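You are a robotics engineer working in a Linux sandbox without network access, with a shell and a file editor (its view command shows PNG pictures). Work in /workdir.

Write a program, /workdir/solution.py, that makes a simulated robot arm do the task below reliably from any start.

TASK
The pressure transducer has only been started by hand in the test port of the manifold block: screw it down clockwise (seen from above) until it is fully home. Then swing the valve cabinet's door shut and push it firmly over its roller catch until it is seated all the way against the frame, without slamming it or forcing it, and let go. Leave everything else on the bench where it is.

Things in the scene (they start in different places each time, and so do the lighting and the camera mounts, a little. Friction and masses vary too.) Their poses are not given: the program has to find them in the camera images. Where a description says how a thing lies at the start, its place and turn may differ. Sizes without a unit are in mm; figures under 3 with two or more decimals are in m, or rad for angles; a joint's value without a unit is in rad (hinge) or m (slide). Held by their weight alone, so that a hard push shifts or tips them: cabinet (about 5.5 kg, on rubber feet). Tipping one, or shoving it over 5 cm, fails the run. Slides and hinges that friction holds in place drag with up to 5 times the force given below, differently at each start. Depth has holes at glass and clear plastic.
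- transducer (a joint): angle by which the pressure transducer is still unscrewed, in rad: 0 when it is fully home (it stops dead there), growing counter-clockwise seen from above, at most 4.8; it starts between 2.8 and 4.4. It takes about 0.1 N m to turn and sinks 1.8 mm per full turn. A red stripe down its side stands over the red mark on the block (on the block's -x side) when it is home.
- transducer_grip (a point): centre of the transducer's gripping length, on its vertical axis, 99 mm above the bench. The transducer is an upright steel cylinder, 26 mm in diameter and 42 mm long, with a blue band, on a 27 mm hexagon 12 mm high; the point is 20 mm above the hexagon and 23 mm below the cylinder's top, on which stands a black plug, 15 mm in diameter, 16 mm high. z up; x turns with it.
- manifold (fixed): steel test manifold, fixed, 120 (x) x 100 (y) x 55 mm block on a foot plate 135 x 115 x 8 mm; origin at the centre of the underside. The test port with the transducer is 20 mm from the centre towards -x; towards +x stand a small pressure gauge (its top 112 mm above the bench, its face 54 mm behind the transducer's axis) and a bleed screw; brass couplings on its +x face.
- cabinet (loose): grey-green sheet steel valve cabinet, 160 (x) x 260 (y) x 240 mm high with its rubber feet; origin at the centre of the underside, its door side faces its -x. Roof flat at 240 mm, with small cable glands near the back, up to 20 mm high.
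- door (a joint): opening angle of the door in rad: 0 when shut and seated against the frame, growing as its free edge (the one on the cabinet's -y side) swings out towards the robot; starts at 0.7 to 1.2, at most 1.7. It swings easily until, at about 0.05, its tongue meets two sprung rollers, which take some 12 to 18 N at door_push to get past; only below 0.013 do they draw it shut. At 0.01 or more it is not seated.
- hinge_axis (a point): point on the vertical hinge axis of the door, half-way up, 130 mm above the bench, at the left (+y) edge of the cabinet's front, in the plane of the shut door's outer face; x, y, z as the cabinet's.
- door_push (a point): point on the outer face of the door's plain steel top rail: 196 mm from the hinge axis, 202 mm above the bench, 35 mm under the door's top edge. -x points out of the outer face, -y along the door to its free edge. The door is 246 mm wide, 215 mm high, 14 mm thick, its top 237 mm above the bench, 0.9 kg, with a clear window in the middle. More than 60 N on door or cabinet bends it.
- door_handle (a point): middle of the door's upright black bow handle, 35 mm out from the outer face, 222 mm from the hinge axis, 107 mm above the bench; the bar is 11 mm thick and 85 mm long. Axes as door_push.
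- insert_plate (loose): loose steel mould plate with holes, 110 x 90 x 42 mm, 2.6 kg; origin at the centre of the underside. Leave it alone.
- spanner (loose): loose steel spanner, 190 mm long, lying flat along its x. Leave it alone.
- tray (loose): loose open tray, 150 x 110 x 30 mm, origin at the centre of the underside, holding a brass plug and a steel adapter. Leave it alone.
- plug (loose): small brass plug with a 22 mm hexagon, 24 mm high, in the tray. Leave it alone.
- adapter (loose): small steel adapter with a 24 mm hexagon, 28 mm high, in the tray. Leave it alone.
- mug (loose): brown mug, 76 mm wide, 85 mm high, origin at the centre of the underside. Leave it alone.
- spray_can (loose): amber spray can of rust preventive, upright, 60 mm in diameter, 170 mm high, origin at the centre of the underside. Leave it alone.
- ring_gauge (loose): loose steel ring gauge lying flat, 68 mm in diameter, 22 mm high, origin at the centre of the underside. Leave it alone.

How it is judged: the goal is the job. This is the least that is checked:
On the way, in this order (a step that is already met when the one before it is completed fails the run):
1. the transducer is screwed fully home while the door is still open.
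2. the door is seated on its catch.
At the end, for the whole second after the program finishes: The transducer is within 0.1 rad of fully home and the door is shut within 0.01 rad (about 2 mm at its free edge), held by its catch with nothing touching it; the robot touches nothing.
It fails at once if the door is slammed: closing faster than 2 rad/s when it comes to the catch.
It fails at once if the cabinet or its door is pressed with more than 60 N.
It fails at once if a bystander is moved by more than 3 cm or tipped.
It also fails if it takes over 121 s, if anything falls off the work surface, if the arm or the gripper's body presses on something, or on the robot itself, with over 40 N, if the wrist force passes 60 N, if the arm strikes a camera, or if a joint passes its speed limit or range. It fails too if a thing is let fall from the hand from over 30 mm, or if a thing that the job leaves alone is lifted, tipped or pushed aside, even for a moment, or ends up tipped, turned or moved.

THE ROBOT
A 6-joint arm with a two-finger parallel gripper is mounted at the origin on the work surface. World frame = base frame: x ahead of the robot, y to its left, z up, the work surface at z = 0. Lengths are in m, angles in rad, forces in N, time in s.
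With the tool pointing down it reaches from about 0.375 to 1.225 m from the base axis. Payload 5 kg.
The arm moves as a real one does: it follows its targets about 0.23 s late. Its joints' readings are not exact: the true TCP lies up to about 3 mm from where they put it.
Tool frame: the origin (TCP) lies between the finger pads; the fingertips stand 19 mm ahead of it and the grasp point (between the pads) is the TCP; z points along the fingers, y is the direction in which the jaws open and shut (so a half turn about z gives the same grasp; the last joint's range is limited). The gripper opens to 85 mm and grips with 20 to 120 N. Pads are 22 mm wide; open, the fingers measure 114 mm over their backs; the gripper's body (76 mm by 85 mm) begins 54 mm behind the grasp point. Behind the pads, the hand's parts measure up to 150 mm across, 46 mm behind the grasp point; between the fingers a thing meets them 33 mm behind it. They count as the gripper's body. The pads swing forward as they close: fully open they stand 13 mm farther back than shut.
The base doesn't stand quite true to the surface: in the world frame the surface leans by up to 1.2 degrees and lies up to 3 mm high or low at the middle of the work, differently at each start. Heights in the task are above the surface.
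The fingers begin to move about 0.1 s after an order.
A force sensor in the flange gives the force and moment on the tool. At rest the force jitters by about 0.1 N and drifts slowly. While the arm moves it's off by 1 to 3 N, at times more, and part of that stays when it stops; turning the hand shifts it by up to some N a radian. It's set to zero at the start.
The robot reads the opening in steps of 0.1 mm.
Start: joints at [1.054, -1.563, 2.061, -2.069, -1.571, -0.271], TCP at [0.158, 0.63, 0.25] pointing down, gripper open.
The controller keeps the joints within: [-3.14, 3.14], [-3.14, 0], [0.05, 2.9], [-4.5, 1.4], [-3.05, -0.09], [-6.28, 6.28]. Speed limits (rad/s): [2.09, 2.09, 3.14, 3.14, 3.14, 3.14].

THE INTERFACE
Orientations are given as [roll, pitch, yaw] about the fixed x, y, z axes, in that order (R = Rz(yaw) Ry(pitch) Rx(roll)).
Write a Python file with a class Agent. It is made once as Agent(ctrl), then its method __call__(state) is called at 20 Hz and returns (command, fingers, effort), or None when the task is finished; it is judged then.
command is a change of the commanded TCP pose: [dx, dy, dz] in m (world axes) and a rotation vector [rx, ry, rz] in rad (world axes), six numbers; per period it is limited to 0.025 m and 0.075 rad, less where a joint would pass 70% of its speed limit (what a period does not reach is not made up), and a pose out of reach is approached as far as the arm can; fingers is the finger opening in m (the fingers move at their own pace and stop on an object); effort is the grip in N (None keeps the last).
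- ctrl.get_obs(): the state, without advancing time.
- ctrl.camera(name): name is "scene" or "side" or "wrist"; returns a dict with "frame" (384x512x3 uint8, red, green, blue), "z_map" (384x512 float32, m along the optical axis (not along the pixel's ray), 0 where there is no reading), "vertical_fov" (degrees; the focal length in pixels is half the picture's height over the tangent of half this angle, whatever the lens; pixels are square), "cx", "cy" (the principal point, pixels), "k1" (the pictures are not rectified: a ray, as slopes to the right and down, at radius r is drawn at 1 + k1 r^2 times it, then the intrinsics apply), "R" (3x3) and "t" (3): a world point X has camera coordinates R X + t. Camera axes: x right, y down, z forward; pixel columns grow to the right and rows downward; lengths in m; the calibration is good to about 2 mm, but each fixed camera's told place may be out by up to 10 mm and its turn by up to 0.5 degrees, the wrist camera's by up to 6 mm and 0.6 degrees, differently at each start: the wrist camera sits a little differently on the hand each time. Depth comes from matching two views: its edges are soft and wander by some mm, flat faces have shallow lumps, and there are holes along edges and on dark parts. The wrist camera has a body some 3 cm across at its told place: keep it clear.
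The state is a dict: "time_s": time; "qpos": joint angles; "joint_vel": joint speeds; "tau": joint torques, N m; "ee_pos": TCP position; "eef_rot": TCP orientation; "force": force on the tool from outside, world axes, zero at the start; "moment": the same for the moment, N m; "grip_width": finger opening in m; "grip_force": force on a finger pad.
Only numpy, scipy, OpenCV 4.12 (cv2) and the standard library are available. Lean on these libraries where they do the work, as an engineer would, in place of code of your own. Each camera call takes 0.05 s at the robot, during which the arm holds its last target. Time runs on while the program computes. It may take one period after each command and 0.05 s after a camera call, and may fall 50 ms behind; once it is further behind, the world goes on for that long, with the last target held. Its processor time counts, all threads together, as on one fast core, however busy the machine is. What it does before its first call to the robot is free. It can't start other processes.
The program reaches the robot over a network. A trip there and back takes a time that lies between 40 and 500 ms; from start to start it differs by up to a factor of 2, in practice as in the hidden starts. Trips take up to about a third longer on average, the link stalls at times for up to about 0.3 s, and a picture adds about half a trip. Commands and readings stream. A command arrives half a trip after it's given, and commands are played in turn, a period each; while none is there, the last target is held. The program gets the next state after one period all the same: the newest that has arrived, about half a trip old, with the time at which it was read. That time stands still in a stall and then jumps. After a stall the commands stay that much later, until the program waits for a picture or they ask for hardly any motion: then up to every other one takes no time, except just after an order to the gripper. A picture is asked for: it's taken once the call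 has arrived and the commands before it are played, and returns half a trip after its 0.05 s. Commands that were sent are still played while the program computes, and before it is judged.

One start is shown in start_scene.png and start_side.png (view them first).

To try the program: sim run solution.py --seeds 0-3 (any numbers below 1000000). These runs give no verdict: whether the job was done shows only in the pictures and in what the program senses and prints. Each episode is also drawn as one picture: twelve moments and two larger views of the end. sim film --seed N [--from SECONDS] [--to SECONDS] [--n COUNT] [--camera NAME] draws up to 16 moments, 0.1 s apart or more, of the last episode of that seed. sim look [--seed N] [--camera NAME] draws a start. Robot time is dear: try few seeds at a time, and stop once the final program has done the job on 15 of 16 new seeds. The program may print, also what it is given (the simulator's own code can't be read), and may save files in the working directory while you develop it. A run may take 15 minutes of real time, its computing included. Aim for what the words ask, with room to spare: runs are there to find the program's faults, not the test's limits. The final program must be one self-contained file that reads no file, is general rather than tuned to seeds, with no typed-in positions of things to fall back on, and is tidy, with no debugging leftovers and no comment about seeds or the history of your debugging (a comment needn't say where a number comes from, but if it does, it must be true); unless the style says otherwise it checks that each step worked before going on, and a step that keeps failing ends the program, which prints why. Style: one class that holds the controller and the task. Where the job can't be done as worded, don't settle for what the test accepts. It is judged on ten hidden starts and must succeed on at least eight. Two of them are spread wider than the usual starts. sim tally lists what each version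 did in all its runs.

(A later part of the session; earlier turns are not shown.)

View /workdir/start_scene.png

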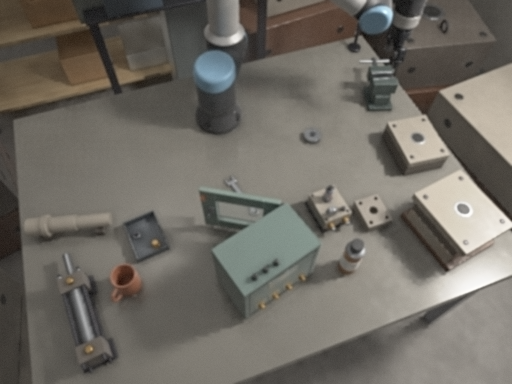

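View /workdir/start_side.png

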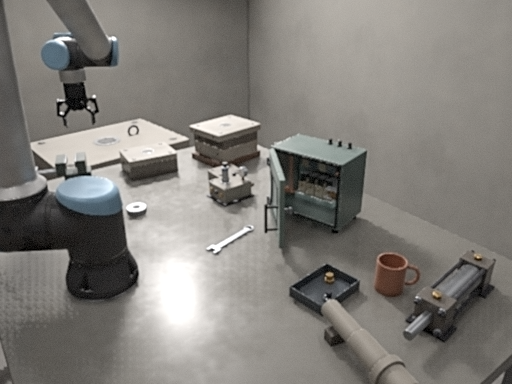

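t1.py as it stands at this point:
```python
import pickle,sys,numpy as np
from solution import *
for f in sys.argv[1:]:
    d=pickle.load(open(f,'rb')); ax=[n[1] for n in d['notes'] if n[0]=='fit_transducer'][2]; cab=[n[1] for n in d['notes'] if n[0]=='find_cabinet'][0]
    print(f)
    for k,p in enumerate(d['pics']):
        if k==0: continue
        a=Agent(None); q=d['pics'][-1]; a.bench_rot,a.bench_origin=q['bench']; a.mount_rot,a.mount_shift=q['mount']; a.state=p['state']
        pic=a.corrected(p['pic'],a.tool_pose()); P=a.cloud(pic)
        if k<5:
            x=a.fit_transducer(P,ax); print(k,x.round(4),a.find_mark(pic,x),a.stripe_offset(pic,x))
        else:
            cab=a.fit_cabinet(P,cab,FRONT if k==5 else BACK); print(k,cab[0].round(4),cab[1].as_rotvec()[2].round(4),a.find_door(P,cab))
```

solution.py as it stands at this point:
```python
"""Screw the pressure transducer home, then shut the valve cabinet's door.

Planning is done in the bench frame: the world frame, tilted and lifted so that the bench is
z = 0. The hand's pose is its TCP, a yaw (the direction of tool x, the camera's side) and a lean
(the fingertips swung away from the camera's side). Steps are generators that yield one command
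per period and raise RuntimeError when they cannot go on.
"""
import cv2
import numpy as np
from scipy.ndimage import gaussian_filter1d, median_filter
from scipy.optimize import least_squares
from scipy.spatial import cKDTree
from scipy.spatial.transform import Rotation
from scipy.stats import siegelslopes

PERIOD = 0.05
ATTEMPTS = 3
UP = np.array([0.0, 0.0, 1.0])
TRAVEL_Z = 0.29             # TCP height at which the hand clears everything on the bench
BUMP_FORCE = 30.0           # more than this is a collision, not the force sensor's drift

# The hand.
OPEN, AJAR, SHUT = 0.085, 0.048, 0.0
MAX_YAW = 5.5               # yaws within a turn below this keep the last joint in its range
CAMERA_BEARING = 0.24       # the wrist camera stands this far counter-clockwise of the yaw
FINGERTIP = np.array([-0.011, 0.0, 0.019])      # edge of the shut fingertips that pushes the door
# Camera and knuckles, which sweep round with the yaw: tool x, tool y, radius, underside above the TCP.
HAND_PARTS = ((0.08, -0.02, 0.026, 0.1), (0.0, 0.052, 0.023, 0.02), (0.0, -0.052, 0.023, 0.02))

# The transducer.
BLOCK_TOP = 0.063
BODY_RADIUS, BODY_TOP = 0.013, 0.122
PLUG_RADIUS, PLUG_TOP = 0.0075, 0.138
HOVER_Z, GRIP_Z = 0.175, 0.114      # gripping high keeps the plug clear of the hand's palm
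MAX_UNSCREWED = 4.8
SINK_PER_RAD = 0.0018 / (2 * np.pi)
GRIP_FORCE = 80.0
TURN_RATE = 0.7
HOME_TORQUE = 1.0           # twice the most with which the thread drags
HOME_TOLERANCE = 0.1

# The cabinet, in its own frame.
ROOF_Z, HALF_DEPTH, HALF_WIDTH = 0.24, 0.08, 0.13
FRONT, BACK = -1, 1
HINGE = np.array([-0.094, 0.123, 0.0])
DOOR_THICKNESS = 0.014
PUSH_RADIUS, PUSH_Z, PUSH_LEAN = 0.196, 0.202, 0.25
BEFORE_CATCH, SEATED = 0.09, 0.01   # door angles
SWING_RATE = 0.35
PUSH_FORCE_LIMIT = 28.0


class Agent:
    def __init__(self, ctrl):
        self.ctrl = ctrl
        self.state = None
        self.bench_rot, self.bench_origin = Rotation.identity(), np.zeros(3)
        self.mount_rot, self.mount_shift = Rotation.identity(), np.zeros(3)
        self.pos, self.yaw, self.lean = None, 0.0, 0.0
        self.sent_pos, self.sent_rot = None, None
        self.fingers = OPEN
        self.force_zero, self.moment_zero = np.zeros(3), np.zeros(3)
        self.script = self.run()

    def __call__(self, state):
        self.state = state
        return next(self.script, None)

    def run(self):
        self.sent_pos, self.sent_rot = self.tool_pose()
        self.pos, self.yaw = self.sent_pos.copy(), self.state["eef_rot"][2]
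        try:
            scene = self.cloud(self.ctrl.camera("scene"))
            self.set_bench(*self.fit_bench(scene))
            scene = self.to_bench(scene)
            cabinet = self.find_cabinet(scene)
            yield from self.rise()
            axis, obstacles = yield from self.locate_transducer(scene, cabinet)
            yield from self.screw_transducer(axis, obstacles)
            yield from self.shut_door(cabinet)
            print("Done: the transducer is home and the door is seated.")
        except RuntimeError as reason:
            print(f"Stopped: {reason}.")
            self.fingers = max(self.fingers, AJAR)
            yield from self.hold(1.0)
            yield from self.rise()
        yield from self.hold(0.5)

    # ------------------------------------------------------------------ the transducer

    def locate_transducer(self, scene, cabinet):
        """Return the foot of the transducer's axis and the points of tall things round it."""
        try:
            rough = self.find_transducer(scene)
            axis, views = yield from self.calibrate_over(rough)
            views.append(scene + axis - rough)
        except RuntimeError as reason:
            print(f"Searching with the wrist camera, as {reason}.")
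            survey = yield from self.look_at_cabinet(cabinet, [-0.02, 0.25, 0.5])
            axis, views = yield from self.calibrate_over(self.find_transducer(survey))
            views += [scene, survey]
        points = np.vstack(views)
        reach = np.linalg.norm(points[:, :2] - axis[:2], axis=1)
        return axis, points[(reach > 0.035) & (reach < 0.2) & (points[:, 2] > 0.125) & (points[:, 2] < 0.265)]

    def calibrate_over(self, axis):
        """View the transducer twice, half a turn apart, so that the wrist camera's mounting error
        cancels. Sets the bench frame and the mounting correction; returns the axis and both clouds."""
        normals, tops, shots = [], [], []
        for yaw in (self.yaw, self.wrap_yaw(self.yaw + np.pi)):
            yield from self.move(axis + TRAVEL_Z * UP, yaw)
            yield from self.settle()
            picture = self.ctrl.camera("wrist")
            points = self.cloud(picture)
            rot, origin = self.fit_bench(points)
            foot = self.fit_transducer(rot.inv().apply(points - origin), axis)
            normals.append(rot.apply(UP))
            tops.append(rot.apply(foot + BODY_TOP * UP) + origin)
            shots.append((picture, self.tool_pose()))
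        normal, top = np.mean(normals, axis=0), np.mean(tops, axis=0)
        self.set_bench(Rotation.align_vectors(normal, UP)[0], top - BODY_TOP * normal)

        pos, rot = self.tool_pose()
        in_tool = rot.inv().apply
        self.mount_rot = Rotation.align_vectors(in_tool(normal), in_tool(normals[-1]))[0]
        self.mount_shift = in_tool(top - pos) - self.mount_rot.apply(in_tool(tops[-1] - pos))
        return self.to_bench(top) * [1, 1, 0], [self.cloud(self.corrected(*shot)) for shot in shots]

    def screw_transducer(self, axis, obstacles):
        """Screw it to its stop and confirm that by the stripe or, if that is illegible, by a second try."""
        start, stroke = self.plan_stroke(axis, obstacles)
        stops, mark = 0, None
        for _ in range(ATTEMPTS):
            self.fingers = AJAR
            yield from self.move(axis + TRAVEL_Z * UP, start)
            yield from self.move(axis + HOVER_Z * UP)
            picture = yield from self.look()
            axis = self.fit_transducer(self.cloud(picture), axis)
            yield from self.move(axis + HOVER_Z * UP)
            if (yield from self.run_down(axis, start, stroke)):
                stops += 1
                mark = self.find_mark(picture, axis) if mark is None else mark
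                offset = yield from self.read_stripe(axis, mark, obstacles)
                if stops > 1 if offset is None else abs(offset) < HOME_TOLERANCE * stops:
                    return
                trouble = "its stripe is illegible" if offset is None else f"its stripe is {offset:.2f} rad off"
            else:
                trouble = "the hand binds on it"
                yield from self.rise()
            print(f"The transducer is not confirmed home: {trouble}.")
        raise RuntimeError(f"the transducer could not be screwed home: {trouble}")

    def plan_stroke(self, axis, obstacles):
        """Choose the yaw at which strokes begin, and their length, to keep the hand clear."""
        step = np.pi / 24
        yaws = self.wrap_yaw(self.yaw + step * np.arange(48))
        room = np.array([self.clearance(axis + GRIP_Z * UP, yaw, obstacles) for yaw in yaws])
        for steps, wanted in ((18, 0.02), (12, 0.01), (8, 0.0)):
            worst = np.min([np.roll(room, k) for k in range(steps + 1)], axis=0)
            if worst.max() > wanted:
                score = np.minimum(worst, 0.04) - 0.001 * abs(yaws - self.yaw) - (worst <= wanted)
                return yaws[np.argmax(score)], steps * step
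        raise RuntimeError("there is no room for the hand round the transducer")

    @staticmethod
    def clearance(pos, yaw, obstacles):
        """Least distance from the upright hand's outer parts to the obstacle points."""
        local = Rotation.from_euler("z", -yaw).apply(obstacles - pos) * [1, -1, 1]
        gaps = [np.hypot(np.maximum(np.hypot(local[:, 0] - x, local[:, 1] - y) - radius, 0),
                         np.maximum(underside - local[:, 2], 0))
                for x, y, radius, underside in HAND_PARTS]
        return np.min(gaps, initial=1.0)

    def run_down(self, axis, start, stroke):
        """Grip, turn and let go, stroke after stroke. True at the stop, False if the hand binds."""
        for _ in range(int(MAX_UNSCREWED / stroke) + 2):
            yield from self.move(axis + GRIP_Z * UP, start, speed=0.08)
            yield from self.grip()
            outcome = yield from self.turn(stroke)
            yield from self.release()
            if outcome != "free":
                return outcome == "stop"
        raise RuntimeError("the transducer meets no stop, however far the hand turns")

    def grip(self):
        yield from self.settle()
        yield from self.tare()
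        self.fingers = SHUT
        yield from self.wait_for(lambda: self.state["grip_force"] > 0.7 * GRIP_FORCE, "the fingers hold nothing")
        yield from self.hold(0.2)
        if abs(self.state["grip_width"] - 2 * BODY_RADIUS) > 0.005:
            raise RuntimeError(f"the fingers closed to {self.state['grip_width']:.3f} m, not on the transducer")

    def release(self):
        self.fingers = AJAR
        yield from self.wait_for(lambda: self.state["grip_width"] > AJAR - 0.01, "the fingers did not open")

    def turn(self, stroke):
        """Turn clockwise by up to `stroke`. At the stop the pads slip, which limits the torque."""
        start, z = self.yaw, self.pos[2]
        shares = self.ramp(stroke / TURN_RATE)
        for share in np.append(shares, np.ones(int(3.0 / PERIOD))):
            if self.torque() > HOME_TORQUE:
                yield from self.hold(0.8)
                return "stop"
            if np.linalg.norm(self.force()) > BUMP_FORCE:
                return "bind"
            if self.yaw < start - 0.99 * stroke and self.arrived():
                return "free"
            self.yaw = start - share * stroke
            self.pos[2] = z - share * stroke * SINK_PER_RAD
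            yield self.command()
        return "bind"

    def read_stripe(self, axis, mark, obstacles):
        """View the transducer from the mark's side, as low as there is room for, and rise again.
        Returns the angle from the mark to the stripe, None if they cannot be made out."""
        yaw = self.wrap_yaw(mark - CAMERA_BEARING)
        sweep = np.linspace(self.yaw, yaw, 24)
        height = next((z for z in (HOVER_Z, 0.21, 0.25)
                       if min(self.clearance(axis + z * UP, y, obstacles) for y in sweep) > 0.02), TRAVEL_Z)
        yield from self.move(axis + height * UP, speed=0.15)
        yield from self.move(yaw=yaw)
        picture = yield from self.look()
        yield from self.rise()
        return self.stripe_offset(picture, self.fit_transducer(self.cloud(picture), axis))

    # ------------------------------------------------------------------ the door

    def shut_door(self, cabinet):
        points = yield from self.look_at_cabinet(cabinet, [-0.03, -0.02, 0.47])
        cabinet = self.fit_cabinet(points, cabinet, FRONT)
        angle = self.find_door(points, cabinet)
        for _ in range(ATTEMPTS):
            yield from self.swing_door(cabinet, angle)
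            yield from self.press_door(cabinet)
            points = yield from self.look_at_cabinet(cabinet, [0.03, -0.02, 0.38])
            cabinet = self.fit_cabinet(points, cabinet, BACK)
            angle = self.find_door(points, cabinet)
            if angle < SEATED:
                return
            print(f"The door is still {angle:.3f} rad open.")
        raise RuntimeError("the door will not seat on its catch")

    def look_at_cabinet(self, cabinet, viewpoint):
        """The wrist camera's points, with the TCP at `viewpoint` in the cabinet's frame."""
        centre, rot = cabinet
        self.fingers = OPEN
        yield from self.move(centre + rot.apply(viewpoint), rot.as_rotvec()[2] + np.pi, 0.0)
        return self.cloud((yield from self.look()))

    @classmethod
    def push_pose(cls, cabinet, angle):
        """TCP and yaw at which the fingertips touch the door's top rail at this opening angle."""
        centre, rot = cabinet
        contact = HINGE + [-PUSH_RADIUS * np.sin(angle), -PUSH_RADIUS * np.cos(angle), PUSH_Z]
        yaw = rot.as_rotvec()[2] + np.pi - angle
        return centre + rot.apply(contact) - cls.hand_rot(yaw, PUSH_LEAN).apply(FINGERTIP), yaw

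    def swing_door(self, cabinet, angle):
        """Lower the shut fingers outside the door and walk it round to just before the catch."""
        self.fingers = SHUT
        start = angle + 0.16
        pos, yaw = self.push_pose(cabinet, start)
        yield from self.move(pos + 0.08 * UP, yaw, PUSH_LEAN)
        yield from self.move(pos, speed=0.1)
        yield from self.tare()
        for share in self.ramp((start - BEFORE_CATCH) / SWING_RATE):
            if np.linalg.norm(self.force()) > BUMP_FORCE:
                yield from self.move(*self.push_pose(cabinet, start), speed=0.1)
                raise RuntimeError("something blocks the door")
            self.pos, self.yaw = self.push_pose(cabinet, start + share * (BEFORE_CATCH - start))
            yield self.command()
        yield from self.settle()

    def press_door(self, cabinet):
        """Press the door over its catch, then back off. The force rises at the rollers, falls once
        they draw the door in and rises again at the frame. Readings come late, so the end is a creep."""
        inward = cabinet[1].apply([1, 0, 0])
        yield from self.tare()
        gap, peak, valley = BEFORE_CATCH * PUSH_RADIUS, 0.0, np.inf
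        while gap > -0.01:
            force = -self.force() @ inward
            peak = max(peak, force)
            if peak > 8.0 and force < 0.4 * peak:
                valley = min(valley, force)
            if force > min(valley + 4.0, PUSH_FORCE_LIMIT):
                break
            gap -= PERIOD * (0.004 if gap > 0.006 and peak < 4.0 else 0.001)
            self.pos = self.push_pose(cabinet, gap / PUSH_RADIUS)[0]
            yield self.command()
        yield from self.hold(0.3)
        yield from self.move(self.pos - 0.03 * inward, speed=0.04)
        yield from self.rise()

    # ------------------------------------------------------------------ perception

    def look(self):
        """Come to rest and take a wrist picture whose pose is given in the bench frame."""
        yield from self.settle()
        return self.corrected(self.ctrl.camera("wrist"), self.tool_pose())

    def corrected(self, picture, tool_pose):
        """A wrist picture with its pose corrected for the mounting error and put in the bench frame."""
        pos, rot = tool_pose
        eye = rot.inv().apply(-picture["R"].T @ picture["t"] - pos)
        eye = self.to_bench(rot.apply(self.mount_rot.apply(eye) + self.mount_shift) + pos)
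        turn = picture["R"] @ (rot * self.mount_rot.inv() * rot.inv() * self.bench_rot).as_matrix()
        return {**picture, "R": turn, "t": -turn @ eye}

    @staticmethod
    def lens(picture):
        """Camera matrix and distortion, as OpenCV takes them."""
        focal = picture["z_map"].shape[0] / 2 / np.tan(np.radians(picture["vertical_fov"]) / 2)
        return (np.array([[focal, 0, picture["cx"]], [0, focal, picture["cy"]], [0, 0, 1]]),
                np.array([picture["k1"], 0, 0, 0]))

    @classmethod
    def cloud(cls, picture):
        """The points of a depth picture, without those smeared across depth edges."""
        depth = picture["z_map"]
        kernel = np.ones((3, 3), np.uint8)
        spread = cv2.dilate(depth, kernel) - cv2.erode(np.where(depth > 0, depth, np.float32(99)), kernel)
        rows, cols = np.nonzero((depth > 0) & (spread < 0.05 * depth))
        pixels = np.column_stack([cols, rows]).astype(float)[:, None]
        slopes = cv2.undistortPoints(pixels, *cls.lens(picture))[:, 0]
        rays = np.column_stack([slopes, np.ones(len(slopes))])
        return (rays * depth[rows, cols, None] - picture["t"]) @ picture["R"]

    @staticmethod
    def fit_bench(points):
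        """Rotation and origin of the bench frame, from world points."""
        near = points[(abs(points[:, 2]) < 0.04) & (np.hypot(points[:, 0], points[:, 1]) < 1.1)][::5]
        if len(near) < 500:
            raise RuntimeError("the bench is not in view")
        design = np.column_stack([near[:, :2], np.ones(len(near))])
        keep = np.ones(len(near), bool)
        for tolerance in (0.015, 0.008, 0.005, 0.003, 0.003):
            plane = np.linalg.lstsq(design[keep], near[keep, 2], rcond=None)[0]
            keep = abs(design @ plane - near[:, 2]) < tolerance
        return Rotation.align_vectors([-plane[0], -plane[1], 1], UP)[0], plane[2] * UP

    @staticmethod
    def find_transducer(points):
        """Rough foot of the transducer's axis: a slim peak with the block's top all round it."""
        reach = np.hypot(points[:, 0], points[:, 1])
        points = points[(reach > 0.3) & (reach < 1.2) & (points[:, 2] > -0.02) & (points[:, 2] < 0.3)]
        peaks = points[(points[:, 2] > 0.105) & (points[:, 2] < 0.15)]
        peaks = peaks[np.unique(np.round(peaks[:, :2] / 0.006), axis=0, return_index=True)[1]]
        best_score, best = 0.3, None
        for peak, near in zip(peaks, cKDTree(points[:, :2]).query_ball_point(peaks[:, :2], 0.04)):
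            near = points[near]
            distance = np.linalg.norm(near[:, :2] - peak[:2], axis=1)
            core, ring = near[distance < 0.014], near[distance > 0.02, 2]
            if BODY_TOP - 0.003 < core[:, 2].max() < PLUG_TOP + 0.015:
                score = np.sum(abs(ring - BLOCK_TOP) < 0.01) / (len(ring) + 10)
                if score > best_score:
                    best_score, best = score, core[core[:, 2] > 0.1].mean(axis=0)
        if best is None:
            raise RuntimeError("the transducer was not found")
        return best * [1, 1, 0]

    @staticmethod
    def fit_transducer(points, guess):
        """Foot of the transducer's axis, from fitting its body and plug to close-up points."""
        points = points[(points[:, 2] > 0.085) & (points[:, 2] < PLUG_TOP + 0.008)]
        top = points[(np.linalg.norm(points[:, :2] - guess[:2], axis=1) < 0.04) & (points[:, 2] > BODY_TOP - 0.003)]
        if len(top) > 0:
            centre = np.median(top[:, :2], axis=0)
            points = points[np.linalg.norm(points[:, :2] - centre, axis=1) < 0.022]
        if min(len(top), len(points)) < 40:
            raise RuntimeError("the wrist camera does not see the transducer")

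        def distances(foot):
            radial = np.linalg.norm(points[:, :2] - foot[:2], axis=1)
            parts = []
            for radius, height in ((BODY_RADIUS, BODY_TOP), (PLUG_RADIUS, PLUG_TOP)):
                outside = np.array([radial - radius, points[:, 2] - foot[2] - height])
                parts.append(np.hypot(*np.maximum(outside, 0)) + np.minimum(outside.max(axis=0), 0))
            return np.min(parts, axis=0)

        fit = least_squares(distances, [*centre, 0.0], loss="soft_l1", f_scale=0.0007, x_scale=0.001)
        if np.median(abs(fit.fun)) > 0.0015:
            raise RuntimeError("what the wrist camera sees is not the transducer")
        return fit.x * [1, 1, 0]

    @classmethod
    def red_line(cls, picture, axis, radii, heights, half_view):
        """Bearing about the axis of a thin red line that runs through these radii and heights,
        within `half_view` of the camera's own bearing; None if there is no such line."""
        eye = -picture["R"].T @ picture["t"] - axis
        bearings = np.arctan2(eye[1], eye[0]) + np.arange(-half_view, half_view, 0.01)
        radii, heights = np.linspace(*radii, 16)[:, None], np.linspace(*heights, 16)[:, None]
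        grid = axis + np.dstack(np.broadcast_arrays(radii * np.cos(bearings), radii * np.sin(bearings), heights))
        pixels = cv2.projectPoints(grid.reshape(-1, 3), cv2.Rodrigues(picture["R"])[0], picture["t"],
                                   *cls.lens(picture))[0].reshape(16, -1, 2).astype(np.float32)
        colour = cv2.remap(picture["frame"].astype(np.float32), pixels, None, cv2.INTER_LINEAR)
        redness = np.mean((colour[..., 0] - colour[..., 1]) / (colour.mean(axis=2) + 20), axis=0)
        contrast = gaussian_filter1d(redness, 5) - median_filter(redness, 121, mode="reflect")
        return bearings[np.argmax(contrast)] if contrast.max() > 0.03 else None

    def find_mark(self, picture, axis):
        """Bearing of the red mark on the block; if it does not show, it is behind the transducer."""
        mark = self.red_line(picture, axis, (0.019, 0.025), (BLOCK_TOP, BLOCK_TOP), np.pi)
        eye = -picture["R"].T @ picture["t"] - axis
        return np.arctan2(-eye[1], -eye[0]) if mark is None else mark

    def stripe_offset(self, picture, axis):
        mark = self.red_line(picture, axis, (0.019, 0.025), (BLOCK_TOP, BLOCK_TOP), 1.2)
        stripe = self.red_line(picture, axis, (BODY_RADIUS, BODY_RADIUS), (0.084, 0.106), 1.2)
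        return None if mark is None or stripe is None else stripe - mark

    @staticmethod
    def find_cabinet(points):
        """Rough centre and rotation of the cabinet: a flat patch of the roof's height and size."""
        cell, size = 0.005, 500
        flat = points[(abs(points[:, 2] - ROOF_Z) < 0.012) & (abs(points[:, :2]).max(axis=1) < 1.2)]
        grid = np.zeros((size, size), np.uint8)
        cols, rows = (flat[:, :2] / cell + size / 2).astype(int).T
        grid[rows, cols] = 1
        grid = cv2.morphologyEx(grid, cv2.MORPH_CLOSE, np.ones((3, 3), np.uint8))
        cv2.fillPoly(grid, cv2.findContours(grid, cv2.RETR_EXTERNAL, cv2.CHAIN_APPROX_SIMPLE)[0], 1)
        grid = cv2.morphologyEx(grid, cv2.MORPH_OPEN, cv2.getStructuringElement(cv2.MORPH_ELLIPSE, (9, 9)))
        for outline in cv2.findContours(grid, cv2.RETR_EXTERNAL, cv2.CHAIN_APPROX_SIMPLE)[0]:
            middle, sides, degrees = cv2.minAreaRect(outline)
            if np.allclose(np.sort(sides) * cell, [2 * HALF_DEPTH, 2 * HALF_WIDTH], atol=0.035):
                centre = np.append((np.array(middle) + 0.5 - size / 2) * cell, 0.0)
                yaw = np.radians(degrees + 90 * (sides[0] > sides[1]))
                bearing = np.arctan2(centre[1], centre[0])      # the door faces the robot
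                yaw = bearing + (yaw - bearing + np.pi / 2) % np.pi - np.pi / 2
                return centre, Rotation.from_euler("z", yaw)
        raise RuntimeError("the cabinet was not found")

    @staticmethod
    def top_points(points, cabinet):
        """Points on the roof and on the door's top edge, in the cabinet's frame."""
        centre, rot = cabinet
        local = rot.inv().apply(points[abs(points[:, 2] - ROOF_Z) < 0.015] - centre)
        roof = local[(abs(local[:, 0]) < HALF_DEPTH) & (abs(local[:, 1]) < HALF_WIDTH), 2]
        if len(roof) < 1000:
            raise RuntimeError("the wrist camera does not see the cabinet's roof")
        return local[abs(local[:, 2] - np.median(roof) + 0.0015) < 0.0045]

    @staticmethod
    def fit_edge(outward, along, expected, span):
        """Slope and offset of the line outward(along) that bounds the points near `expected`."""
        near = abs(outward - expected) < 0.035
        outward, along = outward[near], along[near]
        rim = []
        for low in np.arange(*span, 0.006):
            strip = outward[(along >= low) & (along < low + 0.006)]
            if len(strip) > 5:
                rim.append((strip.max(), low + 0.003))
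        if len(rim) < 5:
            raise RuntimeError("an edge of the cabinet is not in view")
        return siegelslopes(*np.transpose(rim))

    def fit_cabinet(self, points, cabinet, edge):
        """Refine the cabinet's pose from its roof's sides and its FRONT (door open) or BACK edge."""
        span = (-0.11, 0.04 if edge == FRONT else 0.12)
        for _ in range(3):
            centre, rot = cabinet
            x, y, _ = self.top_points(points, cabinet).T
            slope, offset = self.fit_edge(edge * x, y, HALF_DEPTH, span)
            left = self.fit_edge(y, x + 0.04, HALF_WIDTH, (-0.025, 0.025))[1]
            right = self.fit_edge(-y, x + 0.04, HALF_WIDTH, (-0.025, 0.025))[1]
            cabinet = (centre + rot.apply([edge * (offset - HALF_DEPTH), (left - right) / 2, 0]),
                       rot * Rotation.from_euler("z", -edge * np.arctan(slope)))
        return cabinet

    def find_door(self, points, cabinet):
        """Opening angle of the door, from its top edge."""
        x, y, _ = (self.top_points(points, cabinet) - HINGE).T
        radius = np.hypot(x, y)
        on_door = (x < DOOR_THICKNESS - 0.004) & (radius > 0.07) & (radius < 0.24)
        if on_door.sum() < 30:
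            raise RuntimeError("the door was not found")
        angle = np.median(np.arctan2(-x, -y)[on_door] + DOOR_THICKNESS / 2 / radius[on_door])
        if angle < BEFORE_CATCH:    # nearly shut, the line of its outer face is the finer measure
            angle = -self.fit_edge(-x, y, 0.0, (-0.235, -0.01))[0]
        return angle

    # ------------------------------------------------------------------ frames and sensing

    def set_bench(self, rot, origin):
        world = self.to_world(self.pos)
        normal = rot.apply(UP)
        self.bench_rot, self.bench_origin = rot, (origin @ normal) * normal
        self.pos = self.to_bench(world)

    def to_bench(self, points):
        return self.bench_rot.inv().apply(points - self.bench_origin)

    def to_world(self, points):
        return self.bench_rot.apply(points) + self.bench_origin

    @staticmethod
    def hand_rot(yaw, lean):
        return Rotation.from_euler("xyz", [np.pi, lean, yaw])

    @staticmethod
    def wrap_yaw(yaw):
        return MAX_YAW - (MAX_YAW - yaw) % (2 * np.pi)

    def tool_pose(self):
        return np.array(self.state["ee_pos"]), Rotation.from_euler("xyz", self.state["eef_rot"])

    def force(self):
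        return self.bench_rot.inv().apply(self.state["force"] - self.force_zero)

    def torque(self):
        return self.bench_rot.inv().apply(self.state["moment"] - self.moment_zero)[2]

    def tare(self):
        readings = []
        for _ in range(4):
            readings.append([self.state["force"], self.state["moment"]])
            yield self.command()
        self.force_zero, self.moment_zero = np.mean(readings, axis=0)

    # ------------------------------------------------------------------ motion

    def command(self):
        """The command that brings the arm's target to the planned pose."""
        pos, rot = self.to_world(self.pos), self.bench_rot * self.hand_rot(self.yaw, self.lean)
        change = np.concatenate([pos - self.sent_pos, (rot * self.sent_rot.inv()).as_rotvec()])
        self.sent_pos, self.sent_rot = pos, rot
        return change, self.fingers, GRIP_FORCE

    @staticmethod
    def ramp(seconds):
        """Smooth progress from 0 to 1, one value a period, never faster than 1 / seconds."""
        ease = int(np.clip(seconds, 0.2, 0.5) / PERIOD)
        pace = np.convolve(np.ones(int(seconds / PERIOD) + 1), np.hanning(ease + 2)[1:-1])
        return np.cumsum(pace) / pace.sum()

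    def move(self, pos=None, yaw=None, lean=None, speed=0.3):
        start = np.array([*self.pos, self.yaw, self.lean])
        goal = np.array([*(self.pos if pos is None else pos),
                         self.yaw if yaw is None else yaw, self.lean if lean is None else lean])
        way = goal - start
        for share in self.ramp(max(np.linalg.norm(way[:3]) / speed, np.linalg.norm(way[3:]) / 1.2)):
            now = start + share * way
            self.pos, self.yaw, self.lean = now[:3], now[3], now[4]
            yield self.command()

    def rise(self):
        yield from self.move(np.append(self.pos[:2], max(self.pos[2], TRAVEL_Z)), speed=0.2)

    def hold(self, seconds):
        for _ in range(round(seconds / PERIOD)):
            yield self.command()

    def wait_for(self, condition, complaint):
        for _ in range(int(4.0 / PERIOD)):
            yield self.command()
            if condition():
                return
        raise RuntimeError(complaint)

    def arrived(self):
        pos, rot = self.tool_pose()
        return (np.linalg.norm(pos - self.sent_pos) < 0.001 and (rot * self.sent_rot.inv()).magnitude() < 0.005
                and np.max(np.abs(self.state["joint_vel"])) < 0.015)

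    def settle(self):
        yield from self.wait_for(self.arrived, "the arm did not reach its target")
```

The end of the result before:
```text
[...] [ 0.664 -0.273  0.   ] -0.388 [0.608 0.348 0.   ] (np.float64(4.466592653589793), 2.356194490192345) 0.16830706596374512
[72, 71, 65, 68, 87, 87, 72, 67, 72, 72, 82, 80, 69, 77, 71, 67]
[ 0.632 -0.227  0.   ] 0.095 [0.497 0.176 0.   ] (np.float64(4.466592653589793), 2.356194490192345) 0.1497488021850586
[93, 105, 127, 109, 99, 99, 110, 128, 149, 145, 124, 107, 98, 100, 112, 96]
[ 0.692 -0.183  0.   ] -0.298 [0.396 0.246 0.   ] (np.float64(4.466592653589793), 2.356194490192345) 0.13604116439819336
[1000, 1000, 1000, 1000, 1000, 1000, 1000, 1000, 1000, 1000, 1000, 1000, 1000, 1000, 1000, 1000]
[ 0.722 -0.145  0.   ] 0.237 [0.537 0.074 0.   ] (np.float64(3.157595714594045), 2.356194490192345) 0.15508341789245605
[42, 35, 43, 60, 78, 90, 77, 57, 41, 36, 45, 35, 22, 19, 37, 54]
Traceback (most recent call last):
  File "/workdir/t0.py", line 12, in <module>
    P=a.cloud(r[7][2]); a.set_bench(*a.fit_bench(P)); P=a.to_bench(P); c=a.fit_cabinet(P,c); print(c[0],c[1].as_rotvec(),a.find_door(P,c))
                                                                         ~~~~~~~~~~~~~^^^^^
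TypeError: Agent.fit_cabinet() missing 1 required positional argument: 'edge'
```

```bash
cd /workdir; cat solution.py devtail.py > dev.py; sim run dev.py --seeds 3-6
```

```text
seed 3: ran (61.55 s, 0.17 s of it while the program computed)
  peaks (forces smoothed over 0.04 s; joint_speed as a share of its limit): {'wrist_N': 23.52, 'joint_speed': 0.38}
  printed:
    0.0 find_cabinet [array([ 0.6322, -0.2268,  0.    ]), array([0.   , 0.   , 0.095])]
    0.7 find_transducer [0.4965 0.1764 0.    ]
    3.9 fit_transducer [0.4956 0.1833 0.    ]
    8.6 fit_transducer [0.498  0.1853 0.    ]
    8.6 plan_stroke [np.float64(4.4666), np.float64(2.3562)]
    11.1 fit_transducer [0.4964 0.184  0.    ]
    29.5 find_mark -2.6516
    34.2 fit_transducer [ 0.4967  0.1845 -0.    ]
    34.2 stripe_offset 0.0
    37.1 fit_cabinet [array([ 0.6327, -0.2258,  0.    ]), array([0.    , 0.    , 0.0792])]
    37.1 find_door 0.7522
    58.8 fit_cabinet [array([ 0.632 , -0.2264,  0.    ]), array([0.    , 0.    , 0.0694])]
    58.8 find_door -0.0005
    Done: the transducer is home and the door is seated.
    data/run_0.632_-0.227.pkl
seed 4: ran (66.82 s, 0.13 s of it while the program computed)
  peaks (forces smoothed over 0.04 s; joint_speed as a share of its limit): {'wrist_N': 23.24, 'joint_speed': 0.4}
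  printed:
    0.0 find_cabinet [array([ 0.6923, -0.1832,  0.    ]), array([ 0.    ,  0.    , -0.2985])]
    1.1 find_transducer [0.3964 0.2462 0.    ]
    4.1 fit_transducer [0.4026 0.2509 0.    ]
    9.2 fit_transducer [0.4026 0.252  0.    ]
    9.2 plan_stroke [np.float64(4.4666), np.float64(2.3562)]
    12.2 fit_transducer [0.4028 0.2516 0.    ]
    32.9 find_mark -3.1233
    38.0 fit_transducer [ 0.4027  0.2512 -0.    ]
    38.0 stripe_offset 0.0
    41.3 fit_cabinet [array([ 0.7023, -0.1818,  0.    ]), array([ 0.    ,  0.    , -0.2994])]
    41.3 find_door 1.001
    63.7 fit_cabinet [array([ 0.7013, -0.1827,  0.    ]), array([ 0.    ,  0.    , -0.3011])]
    63.7 find_door -0.0026
    Done: the transducer is home and the door is seated.
    data/run_0.692_-0.183.pkl
seed 5: ran (66.03 s, 0.21 s of it while the program computed)
  peaks (forces smoothed over 0.04 s; joint_speed as a share of its limit): {'wrist_N': 22.98, 'joint_speed': 0.38}
  printed:
    0.0 find_cabinet [array([ 0.7221, -0.1448,  0.    ]), array([0.    , 0.    , 0.2368])]
    0.9 find_transducer [0.5372 0.074  0.    ]
    4.8 fit_transducer [0.5391 0.0847 0.    ]
    9.6 fit_transducer [0.5332 0.0801 0.    ]
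    9.6 plan_stroke [np.float64(3.1576), np.float64(2.3562)]
    13.6 fit_transducer [0.5358 0.0824 0.    ]
    33.3 find_mark -3.4228
    38.9 fit_transducer [ 0.5358  0.0825 -0.    ]
    38.9 stripe_offset 0.0
    41.5 fit_cabinet [array([ 0.7248, -0.137 ,  0.    ]), array([0.    , 0.    , 0.2035])]
    41.5 find_door 0.7265
    63.1 fit_cabinet [array([ 0.7236, -0.1371,  0.    ]), array([0.    , 0.    , 0.2107])]
    63.1 find_door 0.0003
    Done: the transducer is home and the door is seated.
    data/run_0.722_-0.145.pkl
seed 6: ran (62.93 s, 0.13 s of it while the program computed)
  peaks (forces smoothed over 0.04 s; joint_speed as a share of its limit): {'wrist_N': 23.28, 'joint_speed': 0.38}
  printed:
    0.0 find_cabinet [array([ 0.7218, -0.1779,  0.    ]), array([0.    , 0.    , 0.1822])]
    0.8 find_transducer [0.5262 0.2087 0.    ]
    4.1 fit_transducer [0.5236 0.2096 0.    ]
    8.7 fit_transducer [0.5224 0.2142 0.    ]
    8.7 plan_stroke [np.float64(4.4666), np.float64(2.3562)]
    11.1 fit_transducer [0.5227 0.2117 0.    ]
    29.6 find_mark -3.0385
    34.1 fit_transducer [ 0.5229  0.2123 -0.    ]
    34.1 stripe_offset -0.01
    37.0 fit_cabinet [array([ 0.7177, -0.1775,  0.    ]), array([0.   , 0.   , 0.172])]
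    37.0 find_door 1.1818
    60.2 fit_cabinet [array([ 0.7174, -0.1782,  0.    ]), array([0.    , 0.    , 0.1833])]
    60.2 find_door 0.0083
    Done: the transducer is home and the door is seated.
    data/run_0.722_-0.178.pkl
seed 3 drawn, picture: /workdir/pics/film_14_3.png
seed 4 drawn, picture: /workdir/pics/film_14_4.png
seed 5 drawn, picture: /workdir/pics/film_14_5.png
seed 6 drawn, picture: /workdir/pics/film_14_6.png
4 run
```

```bash
cd /workdir; python3 plot.py data/run_0.722_-0.145.pkl data/run_0.722_-0.178.pkl; cat > an4.py <<'E'
import pickle,sys,glob,numpy as np,cv2
from solution import *
rows=[]
for f in sys.argv[1:]:
    d=pickle.load(open(f,'rb')); cab=[n[1] for n in d['notes'] if n[0]=='fit_cabinet'][0]
    p=d['pics'][-1]; a=Agent(None); a.bench_rot,a.bench_origin=p['bench']; a.mount_rot,a.mount_shift=p['mount']; a.state=p['state']
    pic=a.corrected(p['pic'],a.tool_pose()); P=a.cloud(pic); cab=a.fit_cabinet(P,cab,BACK)
    x,y,z=a.top_points(P,cab).T; s,o=a.fit_edge(-x,y,.094,(-.112,.112))
    xs=np.arange(-.115,-.065,.0002); ys=np.arange(-.14,.14,.001)
    G=np.dstack(np.broadcast_arrays(xs[:,None],ys[None],.237)); W=cab[1].apply(G.reshape(-1,3))+cab[0]
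    uv=cv2.projectPoints(W,cv2.Rodrigues(pic['R'])[0],pic['t'],*a.lens(pic))[0].reshape(len(xs),-1,2).astype(np.float32)
    im=cv2.remap(pic['frame'].astype(np.float32),uv,None,cv2.INTER_CUBIC)
    out=[]
    for lo in (30,200):
        pr=im[:,lo:lo+50].mean(1); g=np.linalg.norm(np.gradient(gaussian_filter1d(pr,2,axis=0),axis=0),axis=1); m=xs<-.088; k=xs>-.088
        dark=pr.mean(1)
        out.append((round(xs[m][g[m].argmax()]*1000,1),round(xs[k][dark[k].argmin()]*1000,1)))
    print(f,'slope %.4f'%-s,'edge at free end %.2f mid %.2f'%((o-.1*s)*1000,o*1000),out)
    rows.append(cv2.resize(np.clip(im[...,::-1],0,255).astype(np.uint8),(840,200)))
cv2.imwrite('b.png',np.vstack(rows))
E
python3 an4.py data/run_*.pkl
```

View /workdir/a.png

View /workdir/b.png

View /workdir/pics/film_14_5.png

```text
data/run_0.632_-0.227.pkl slope -0.0005 edge at free end 92.08 mid 92.13 [(np.float64(-93.4), np.float64(-79.2)), (np.float64(-92.4), np.float64(-79.2))]
data/run_0.664_-0.273.pkl slope 0.0057 edge at free end 93.62 mid 93.05 [(np.float64(-95.4), np.float64(-80.6)), (np.float64(-94.6), np.float64(-79.4))]
data/run_0.681_-0.172.pkl slope -0.0064 edge at free end 91.52 mid 92.16 [(np.float64(-93.6), np.float64(-79.2)), (np.float64(-93.0), np.float64(-79.2))]
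data/run_0.692_-0.183.pkl slope -0.0026 edge at free end 92.77 mid 93.03 [(np.float64(-94.4), np.float64(-79.8)), (np.float64(-94.0), np.float64(-79.8))]
data/run_0.722_-0.145.pkl slope 0.0003 edge at free end 92.42 mid 92.39 [(np.float64(-94.4), np.float64(-79.6)), (np.float64(-93.8), np.float64(-78.8))]
data/run_0.722_-0.178.pkl slope 0.0083 edge at free end 93.72 mid 92.89 [(np.float64(-95.8), np.float64(-80.8)), (np.float64(-114.6), np.float64(-79.6))]
```

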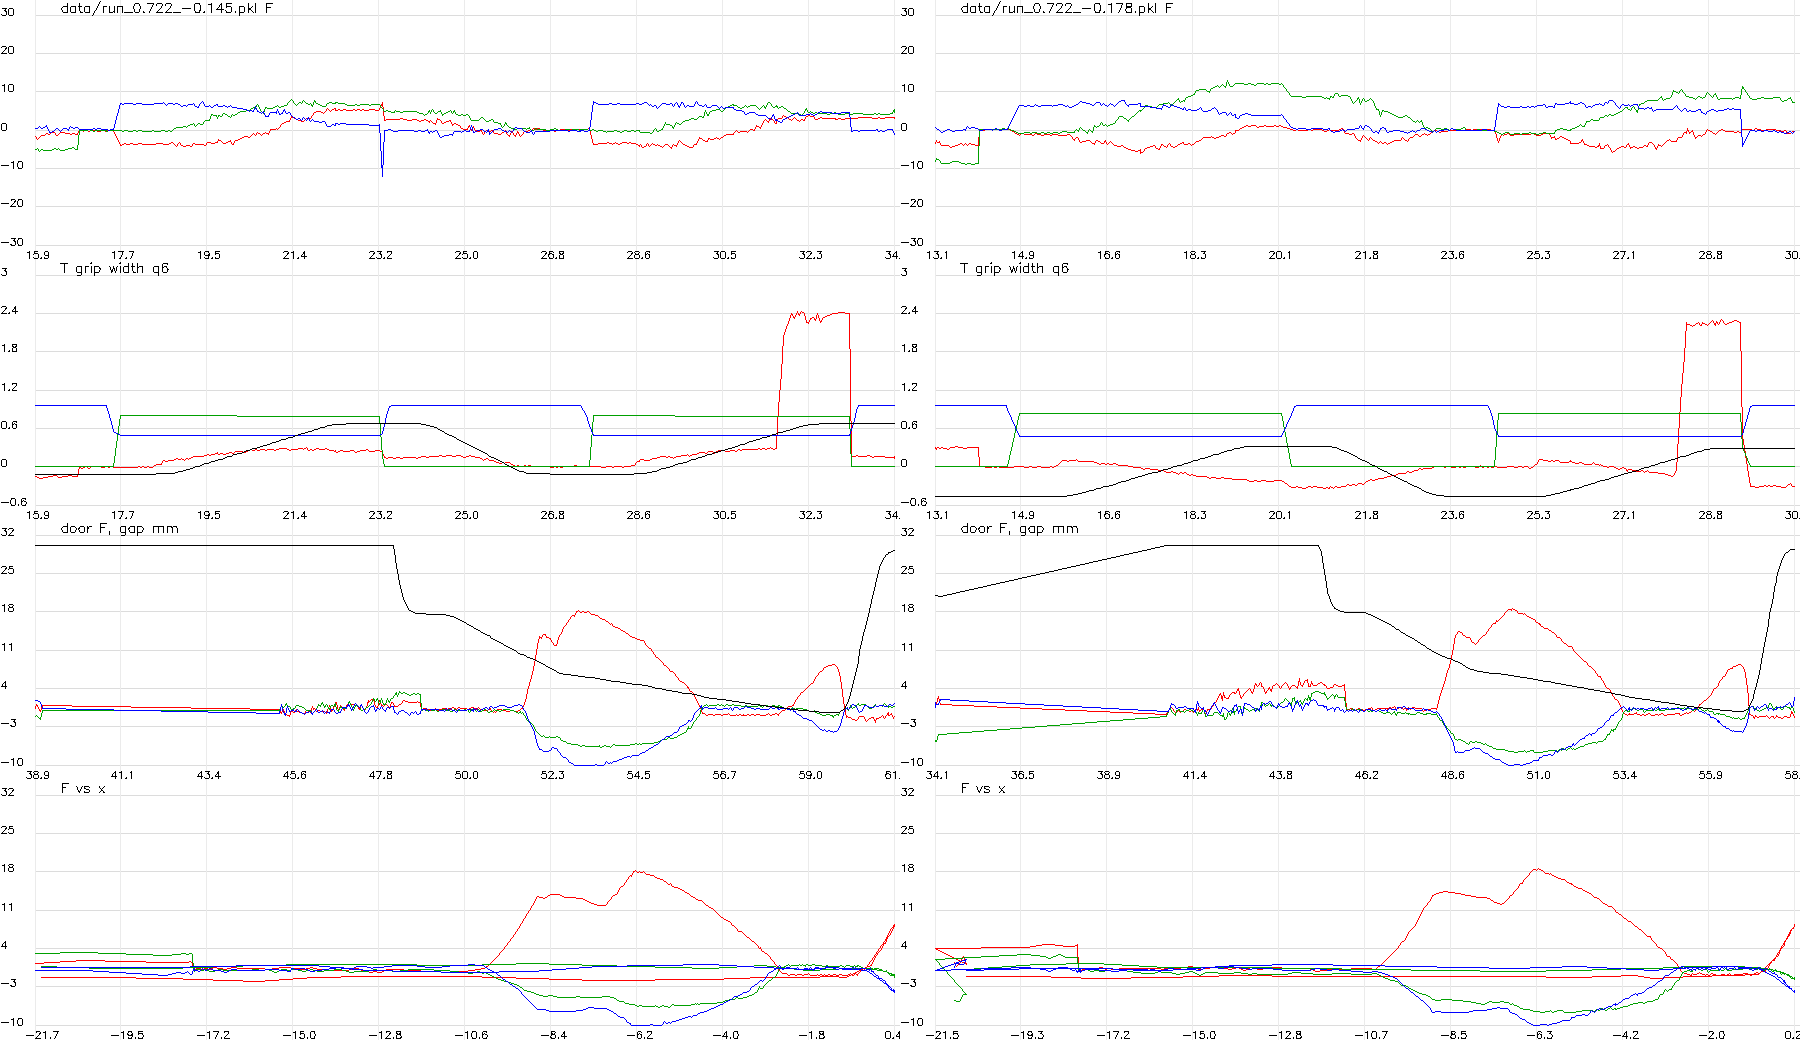

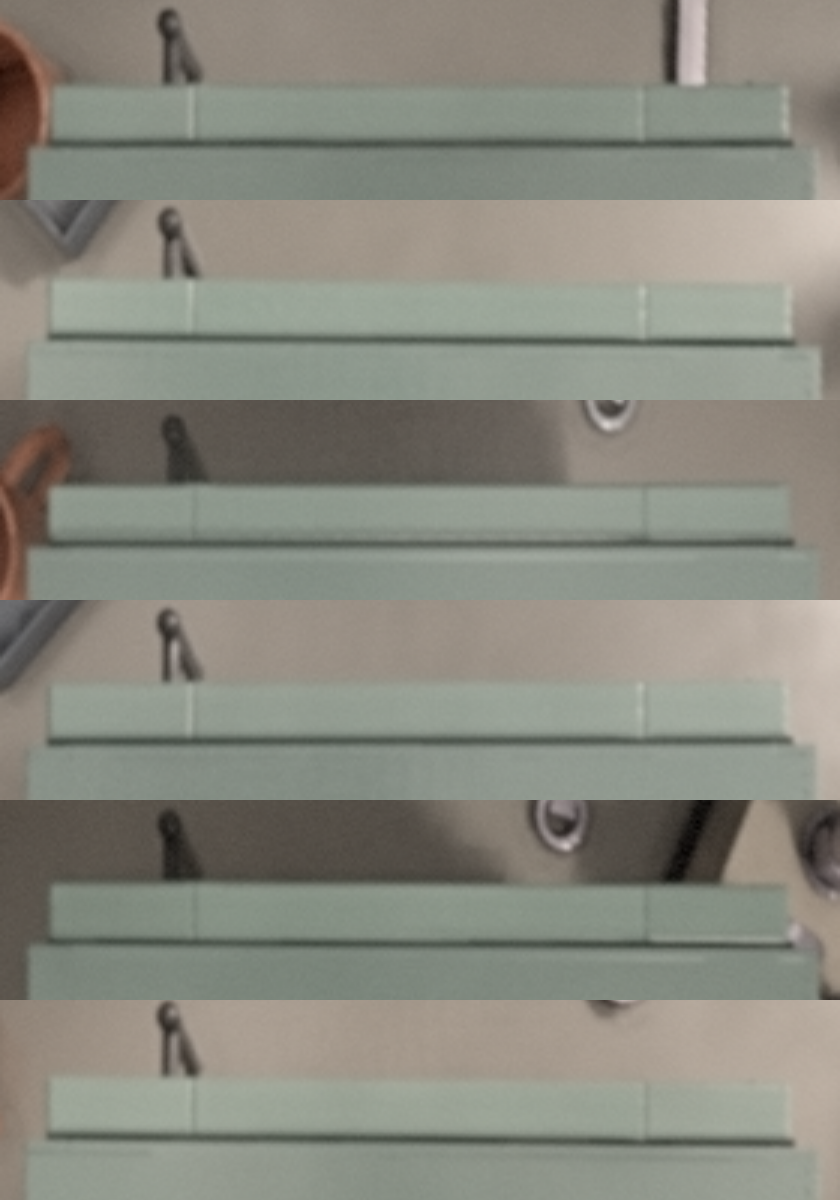

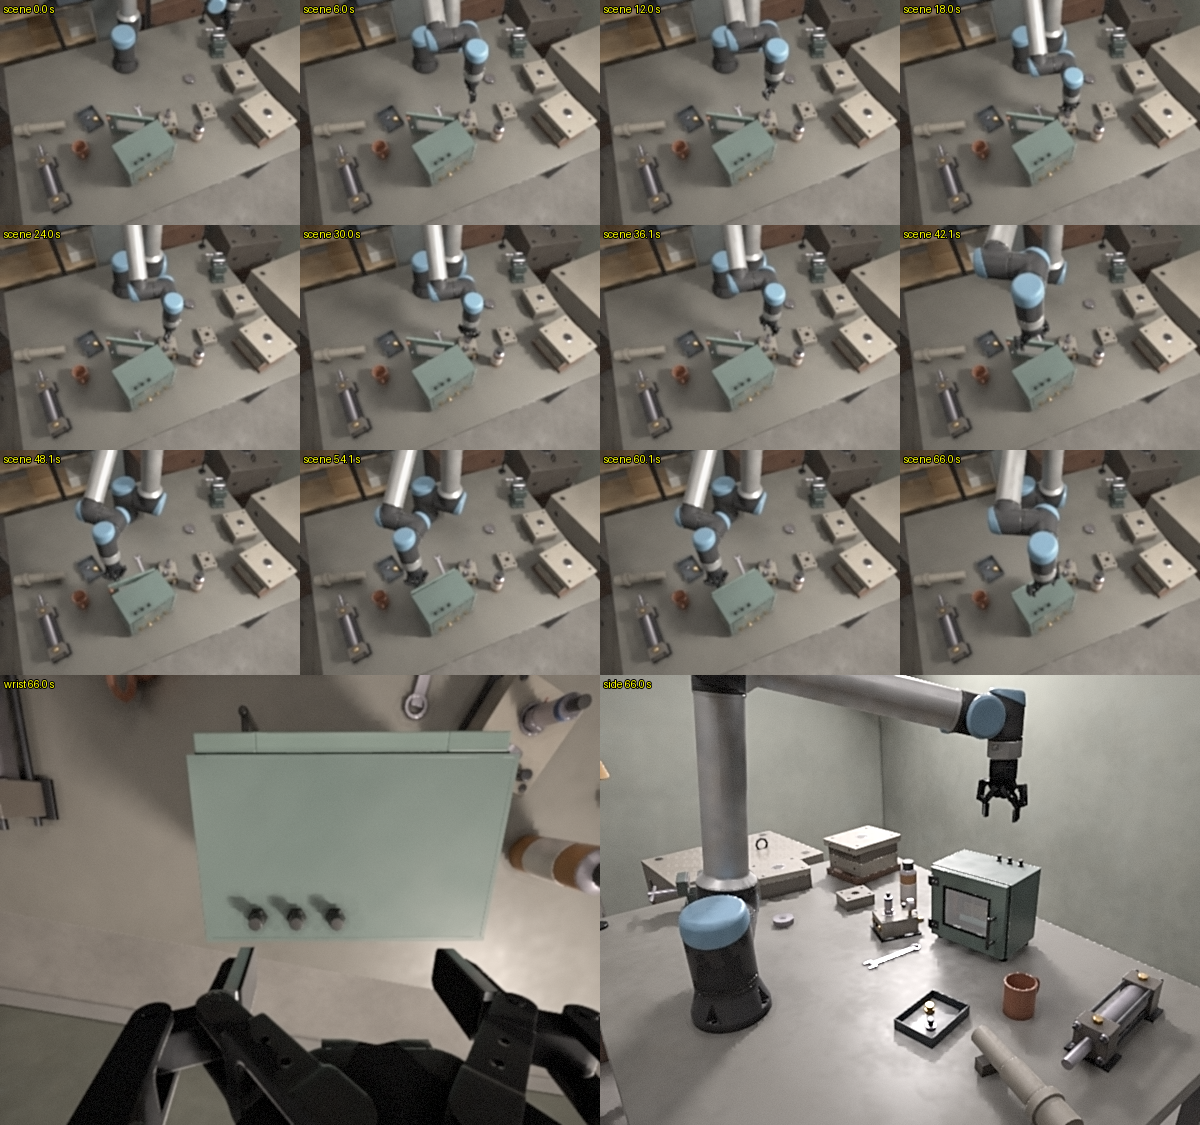

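```bash
cd /workdir; python3 - <<'E'
s=open('solution.py').read()
def rep(a,b):
    global s
    assert s.count(a)==1,a
    s=s.replace(a,b)
rep("HOME_TORQUE = 1.0           # twice the most with which the thread drags","HOME_TORQUE = 1.3           # above thread drag plus sensor drift, below the torque at which the pads slip")
rep("DOOR_THICKNESS = 0.014\n","DOOR_THICKNESS = 0.014\nEDGE_TRIM = 0.0013          # the roof and shut door together measure this much too short in depth pictures\n")
rep("""        if angle < BEFORE_CATCH:    # nearly shut, the line of its outer face is the finer measure
            angle = -self.fit_edge(-x, y, 0.0, (-0.235, -0.01))[0]
""","""        if angle < BEFORE_CATCH:    # nearly shut, the line of its outer face is the finer measure
            slope, offset = self.fit_edge(-x, y, 0.0, (-0.235, -0.01))
            angle = (offset + EDGE_TRIM) / PUSH_RADIUS - slope
""")
rep("""            axis, views = yield from self.calibrate_over(self.find_transducer(survey))
""","""            rot, origin = self.fit_bench(survey)
            survey = rot.inv().apply(survey - origin)
            axis, views = yield from self.calibrate_over(self.find_transducer(survey))
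""")
rep('"""Rotation and origin of the bench frame, from world points."""','"""Rotation and origin of the plane of the bench, which lies near z = 0 among these points."""')
rep("""        stops, mark = 0, None
""","""        stopped_before = False
""")
rep("""                stops += 1
                mark = self.find_mark(picture, axis) if mark is None else mark
                offset = yield from self.read_stripe(axis, mark, obstacles)
                if stops > 1 if offset is None else abs(offset) < HOME_TOLERANCE * stops:
                    return
""","""                offset = yield from self.read_stripe(axis, self.find_mark(picture, axis), obstacles)
                confirmed = stopped_before if offset is None else abs(offset) < HOME_TOLERANCE
                if confirmed:
                    return
                stopped_before = True
""")
rep("valley + 4.0","valley + 6.0")
open('solution.py','w').write(s)
E
python3 t1.py data/run_*.pkl | grep -E "^(data|4|6)"
sed 's/        return bearings\[np.argmax(contrast)\]/        print("   c",radii[0],round(half_view,1),contrast.max().round(3)) if half_view<2 and radii[0]<.015 else 0\n&/' solution.py > /tmp/solution.py; cp t1.py /tmp/t1.py; python3 /tmp/t1.py data/run_*.pkl | grep " c " | awk '{printf "%s%s",$4,(NR%4?" ":"\n")}'
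cat > fault.py <<'E'

_Dev = Agent
class Agent(_Dev):
    def __init__(s,c):
        super().__init__(c); s.n=dict(find=0,press=0,turn=0); f=s.find_transducer
        def g(p):
            s.n['find']+=1
            if s.n['find']==1 and MODE==0: raise RuntimeError('injected')
            return f(p)
        s.find_transducer=g
    def press_door(s,cab):
        s.n['press']+=1
        if s.n['press']==1 and MODE==0:
            yield from s.move(s.push_pose(cab,.03)[0],speed=.004); yield from s.hold(1.)
            yield from s.move(s.pos-.03*cab[1].apply([1,0,0]),speed=.04); yield from s.rise()
        else: yield from super().press_door(cab)
    def turn(s,stroke):
        s.n['turn']+=1
        if s.n['turn']==2 and MODE==1:
            yield from super().turn(.7); return 'stop'
        return (yield from super().turn(stroke))
E
(cat solution.py devtail.py fault.py; echo MODE=0) > f0.py; (cat solution.py devtail.py fault.py; echo MODE=1) > f1.py; sim run f0.py --seeds 0; sim run f1.py --seeds 1
```

```text
data/run_0.632_-0.227.pkl
4 [ 0.4967  0.1845 -0.    ] -2.6368012929382343 0.0
6 [ 0.632  -0.2264  0.    ] 0.0694 -0.0030822388394118067
data/run_0.664_-0.273.pkl
4 [ 0.6136  0.3391 -0.    ] -3.028913610136005 -0.009999999999999787
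6 [ 0.6691 -0.2842  0.    ] -0.3875 0.003913024297447026
data/run_0.681_-0.172.pkl
4 [ 0.6086  0.3001 -0.    ] -3.574889186910332 0.029999999999999805
6 [ 0.6785 -0.1736  0.    ] 0.1309 -0.005248789401972219
data/run_0.692_-0.183.pkl
4 [ 0.4027  0.2512 -0.    ] -3.1115928994291884 0.0
6 [ 0.7013 -0.1827  0.    ] -0.3011 0.0007021582774074872
data/run_0.722_-0.145.pkl
4 [ 0.5358  0.0825 -0.    ] 2.873655807295329 0.0
6 [ 0.7236 -0.1371  0.    ] 0.2107 -0.001454817514383274
data/run_0.722_-0.178.pkl
4 [ 0.5229  0.2123 -0.    ] -3.0144894855351136 -0.009999999999999787
6 [ 0.7174 -0.1782  0.    ] 0.1833 0.0040485139975872785
0.081 0.002 0.001 0.157
0.017 0.003 0.004 0.147
0.002 0.012 0.014 0.047
0.078 0.011 0.002 0.16
0.042 0.006 0.013 0.117
0.051 0.003 0.002 0.217
seed 0: ran (105.89 s, 0.15 s of it while the program computed)
  peaks (forces smoothed over 0.04 s; joint_speed as a share of its limit): {'wrist_N': 40.0, 'joint_speed': 0.47}
  printed:
    0.0 find_cabinet [array([ 0.7172, -0.0887,  0.    ]), array([ 0.   ,  0.   , -0.245])]
    Searching with the wrist camera, as injected.
    5.2 find_transducer [0.5811 0.2842 0.    ]
    8.4 fit_transducer [0.5808 0.2898 0.    ]
    13.3 fit_transducer [0.5722 0.2919 0.    ]
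    13.3 plan_stroke [np.float64(-0.245), np.float64(2.3562)]
    16.0 fit_transducer [0.5763 0.2913 0.    ]
    35.2 find_mark -3.1172
    43.9 fit_transducer [ 0.5768  0.2903 -0.    ]
    43.9 stripe_offset -0.03
    46.7 fit_cabinet [array([ 0.7267, -0.0905,  0.    ]), array([ 0.    ,  0.    , -0.2525])]
    46.7 find_door 1.0976
    63.5 fit_cabinet [array([ 0.7258, -0.091 ,  0.    ]), array([ 0.    ,  0.    , -0.2469])]
    63.5 find_door 0.0481
    The door is still 0.048 rad open.
    83.5 fit_cabinet [array([ 0.727 , -0.0906,  0.    ]), array([ 0.   ,  0.   , -0.234])]
    83.5 find_door 0.0102
    The door is still 0.010 rad open.
    103.0 fit_cabinet [array([ 0.7257, -0.0906,  0.    ]), array([ 0.    ,  0.    , -0.2469])]
    103.0 find_door -0.0046
    Done: the transducer is home and the door is seated.
    data/run_0.717_-0.089.pkl
seed 0 drawn, picture: /workdir/pics/film_15_0.png
1 run
seed 1: ran (81.94 s, 0.14 s of it while the program computed)
  peaks (forces smoothed over 0.04 s; joint_speed as a share of its limit): {'wrist_N': 23.55, 'joint_speed': 0.38}
  printed:
    0.0 find_cabinet [array([ 0.6806, -0.1717,  0.    ]), array([0.    , 0.    , 0.1419])]
    1.0 find_transducer [0.6125 0.2958 0.    ]
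    4.5 fit_transducer [0.6039 0.2972 0.    ]
    9.5 fit_transducer [0.6143 0.3026 0.    ]
    9.5 plan_stroke [np.float64(4.4666), np.float64(2.3562)]
    12.3 fit_transducer [0.6085 0.3    0.    ]
    31.1 find_mark -3.5691
    36.4 fit_transducer [ 0.609   0.3001 -0.    ]
    36.4 stripe_offset 0.23
    The transducer is not confirmed home: its stripe is 0.23 rad off.
    40.5 fit_transducer [ 0.6086  0.3    -0.    ]
    48.2 find_mark -3.565
    53.4 fit_transducer [ 0.609   0.3001 -0.    ]
    53.4 stripe_offset 0.0
    56.8 fit_cabinet [array([ 0.6792, -0.1723,  0.    ]), array([0.    , 0.    , 0.1255])]
    56.8 find_door 0.8506
    78.7 fit_cabinet [array([ 0.6783, -0.1728,  0.    ]), array([0.   , 0.   , 0.135])]
    78.7 find_door -0.0009
    Done: the transducer is home and the door is seated.
    data/run_0.681_-0.172.pkl
seed 1 drawn, picture: /workdir/pics/film_16_1.png
1 run
```

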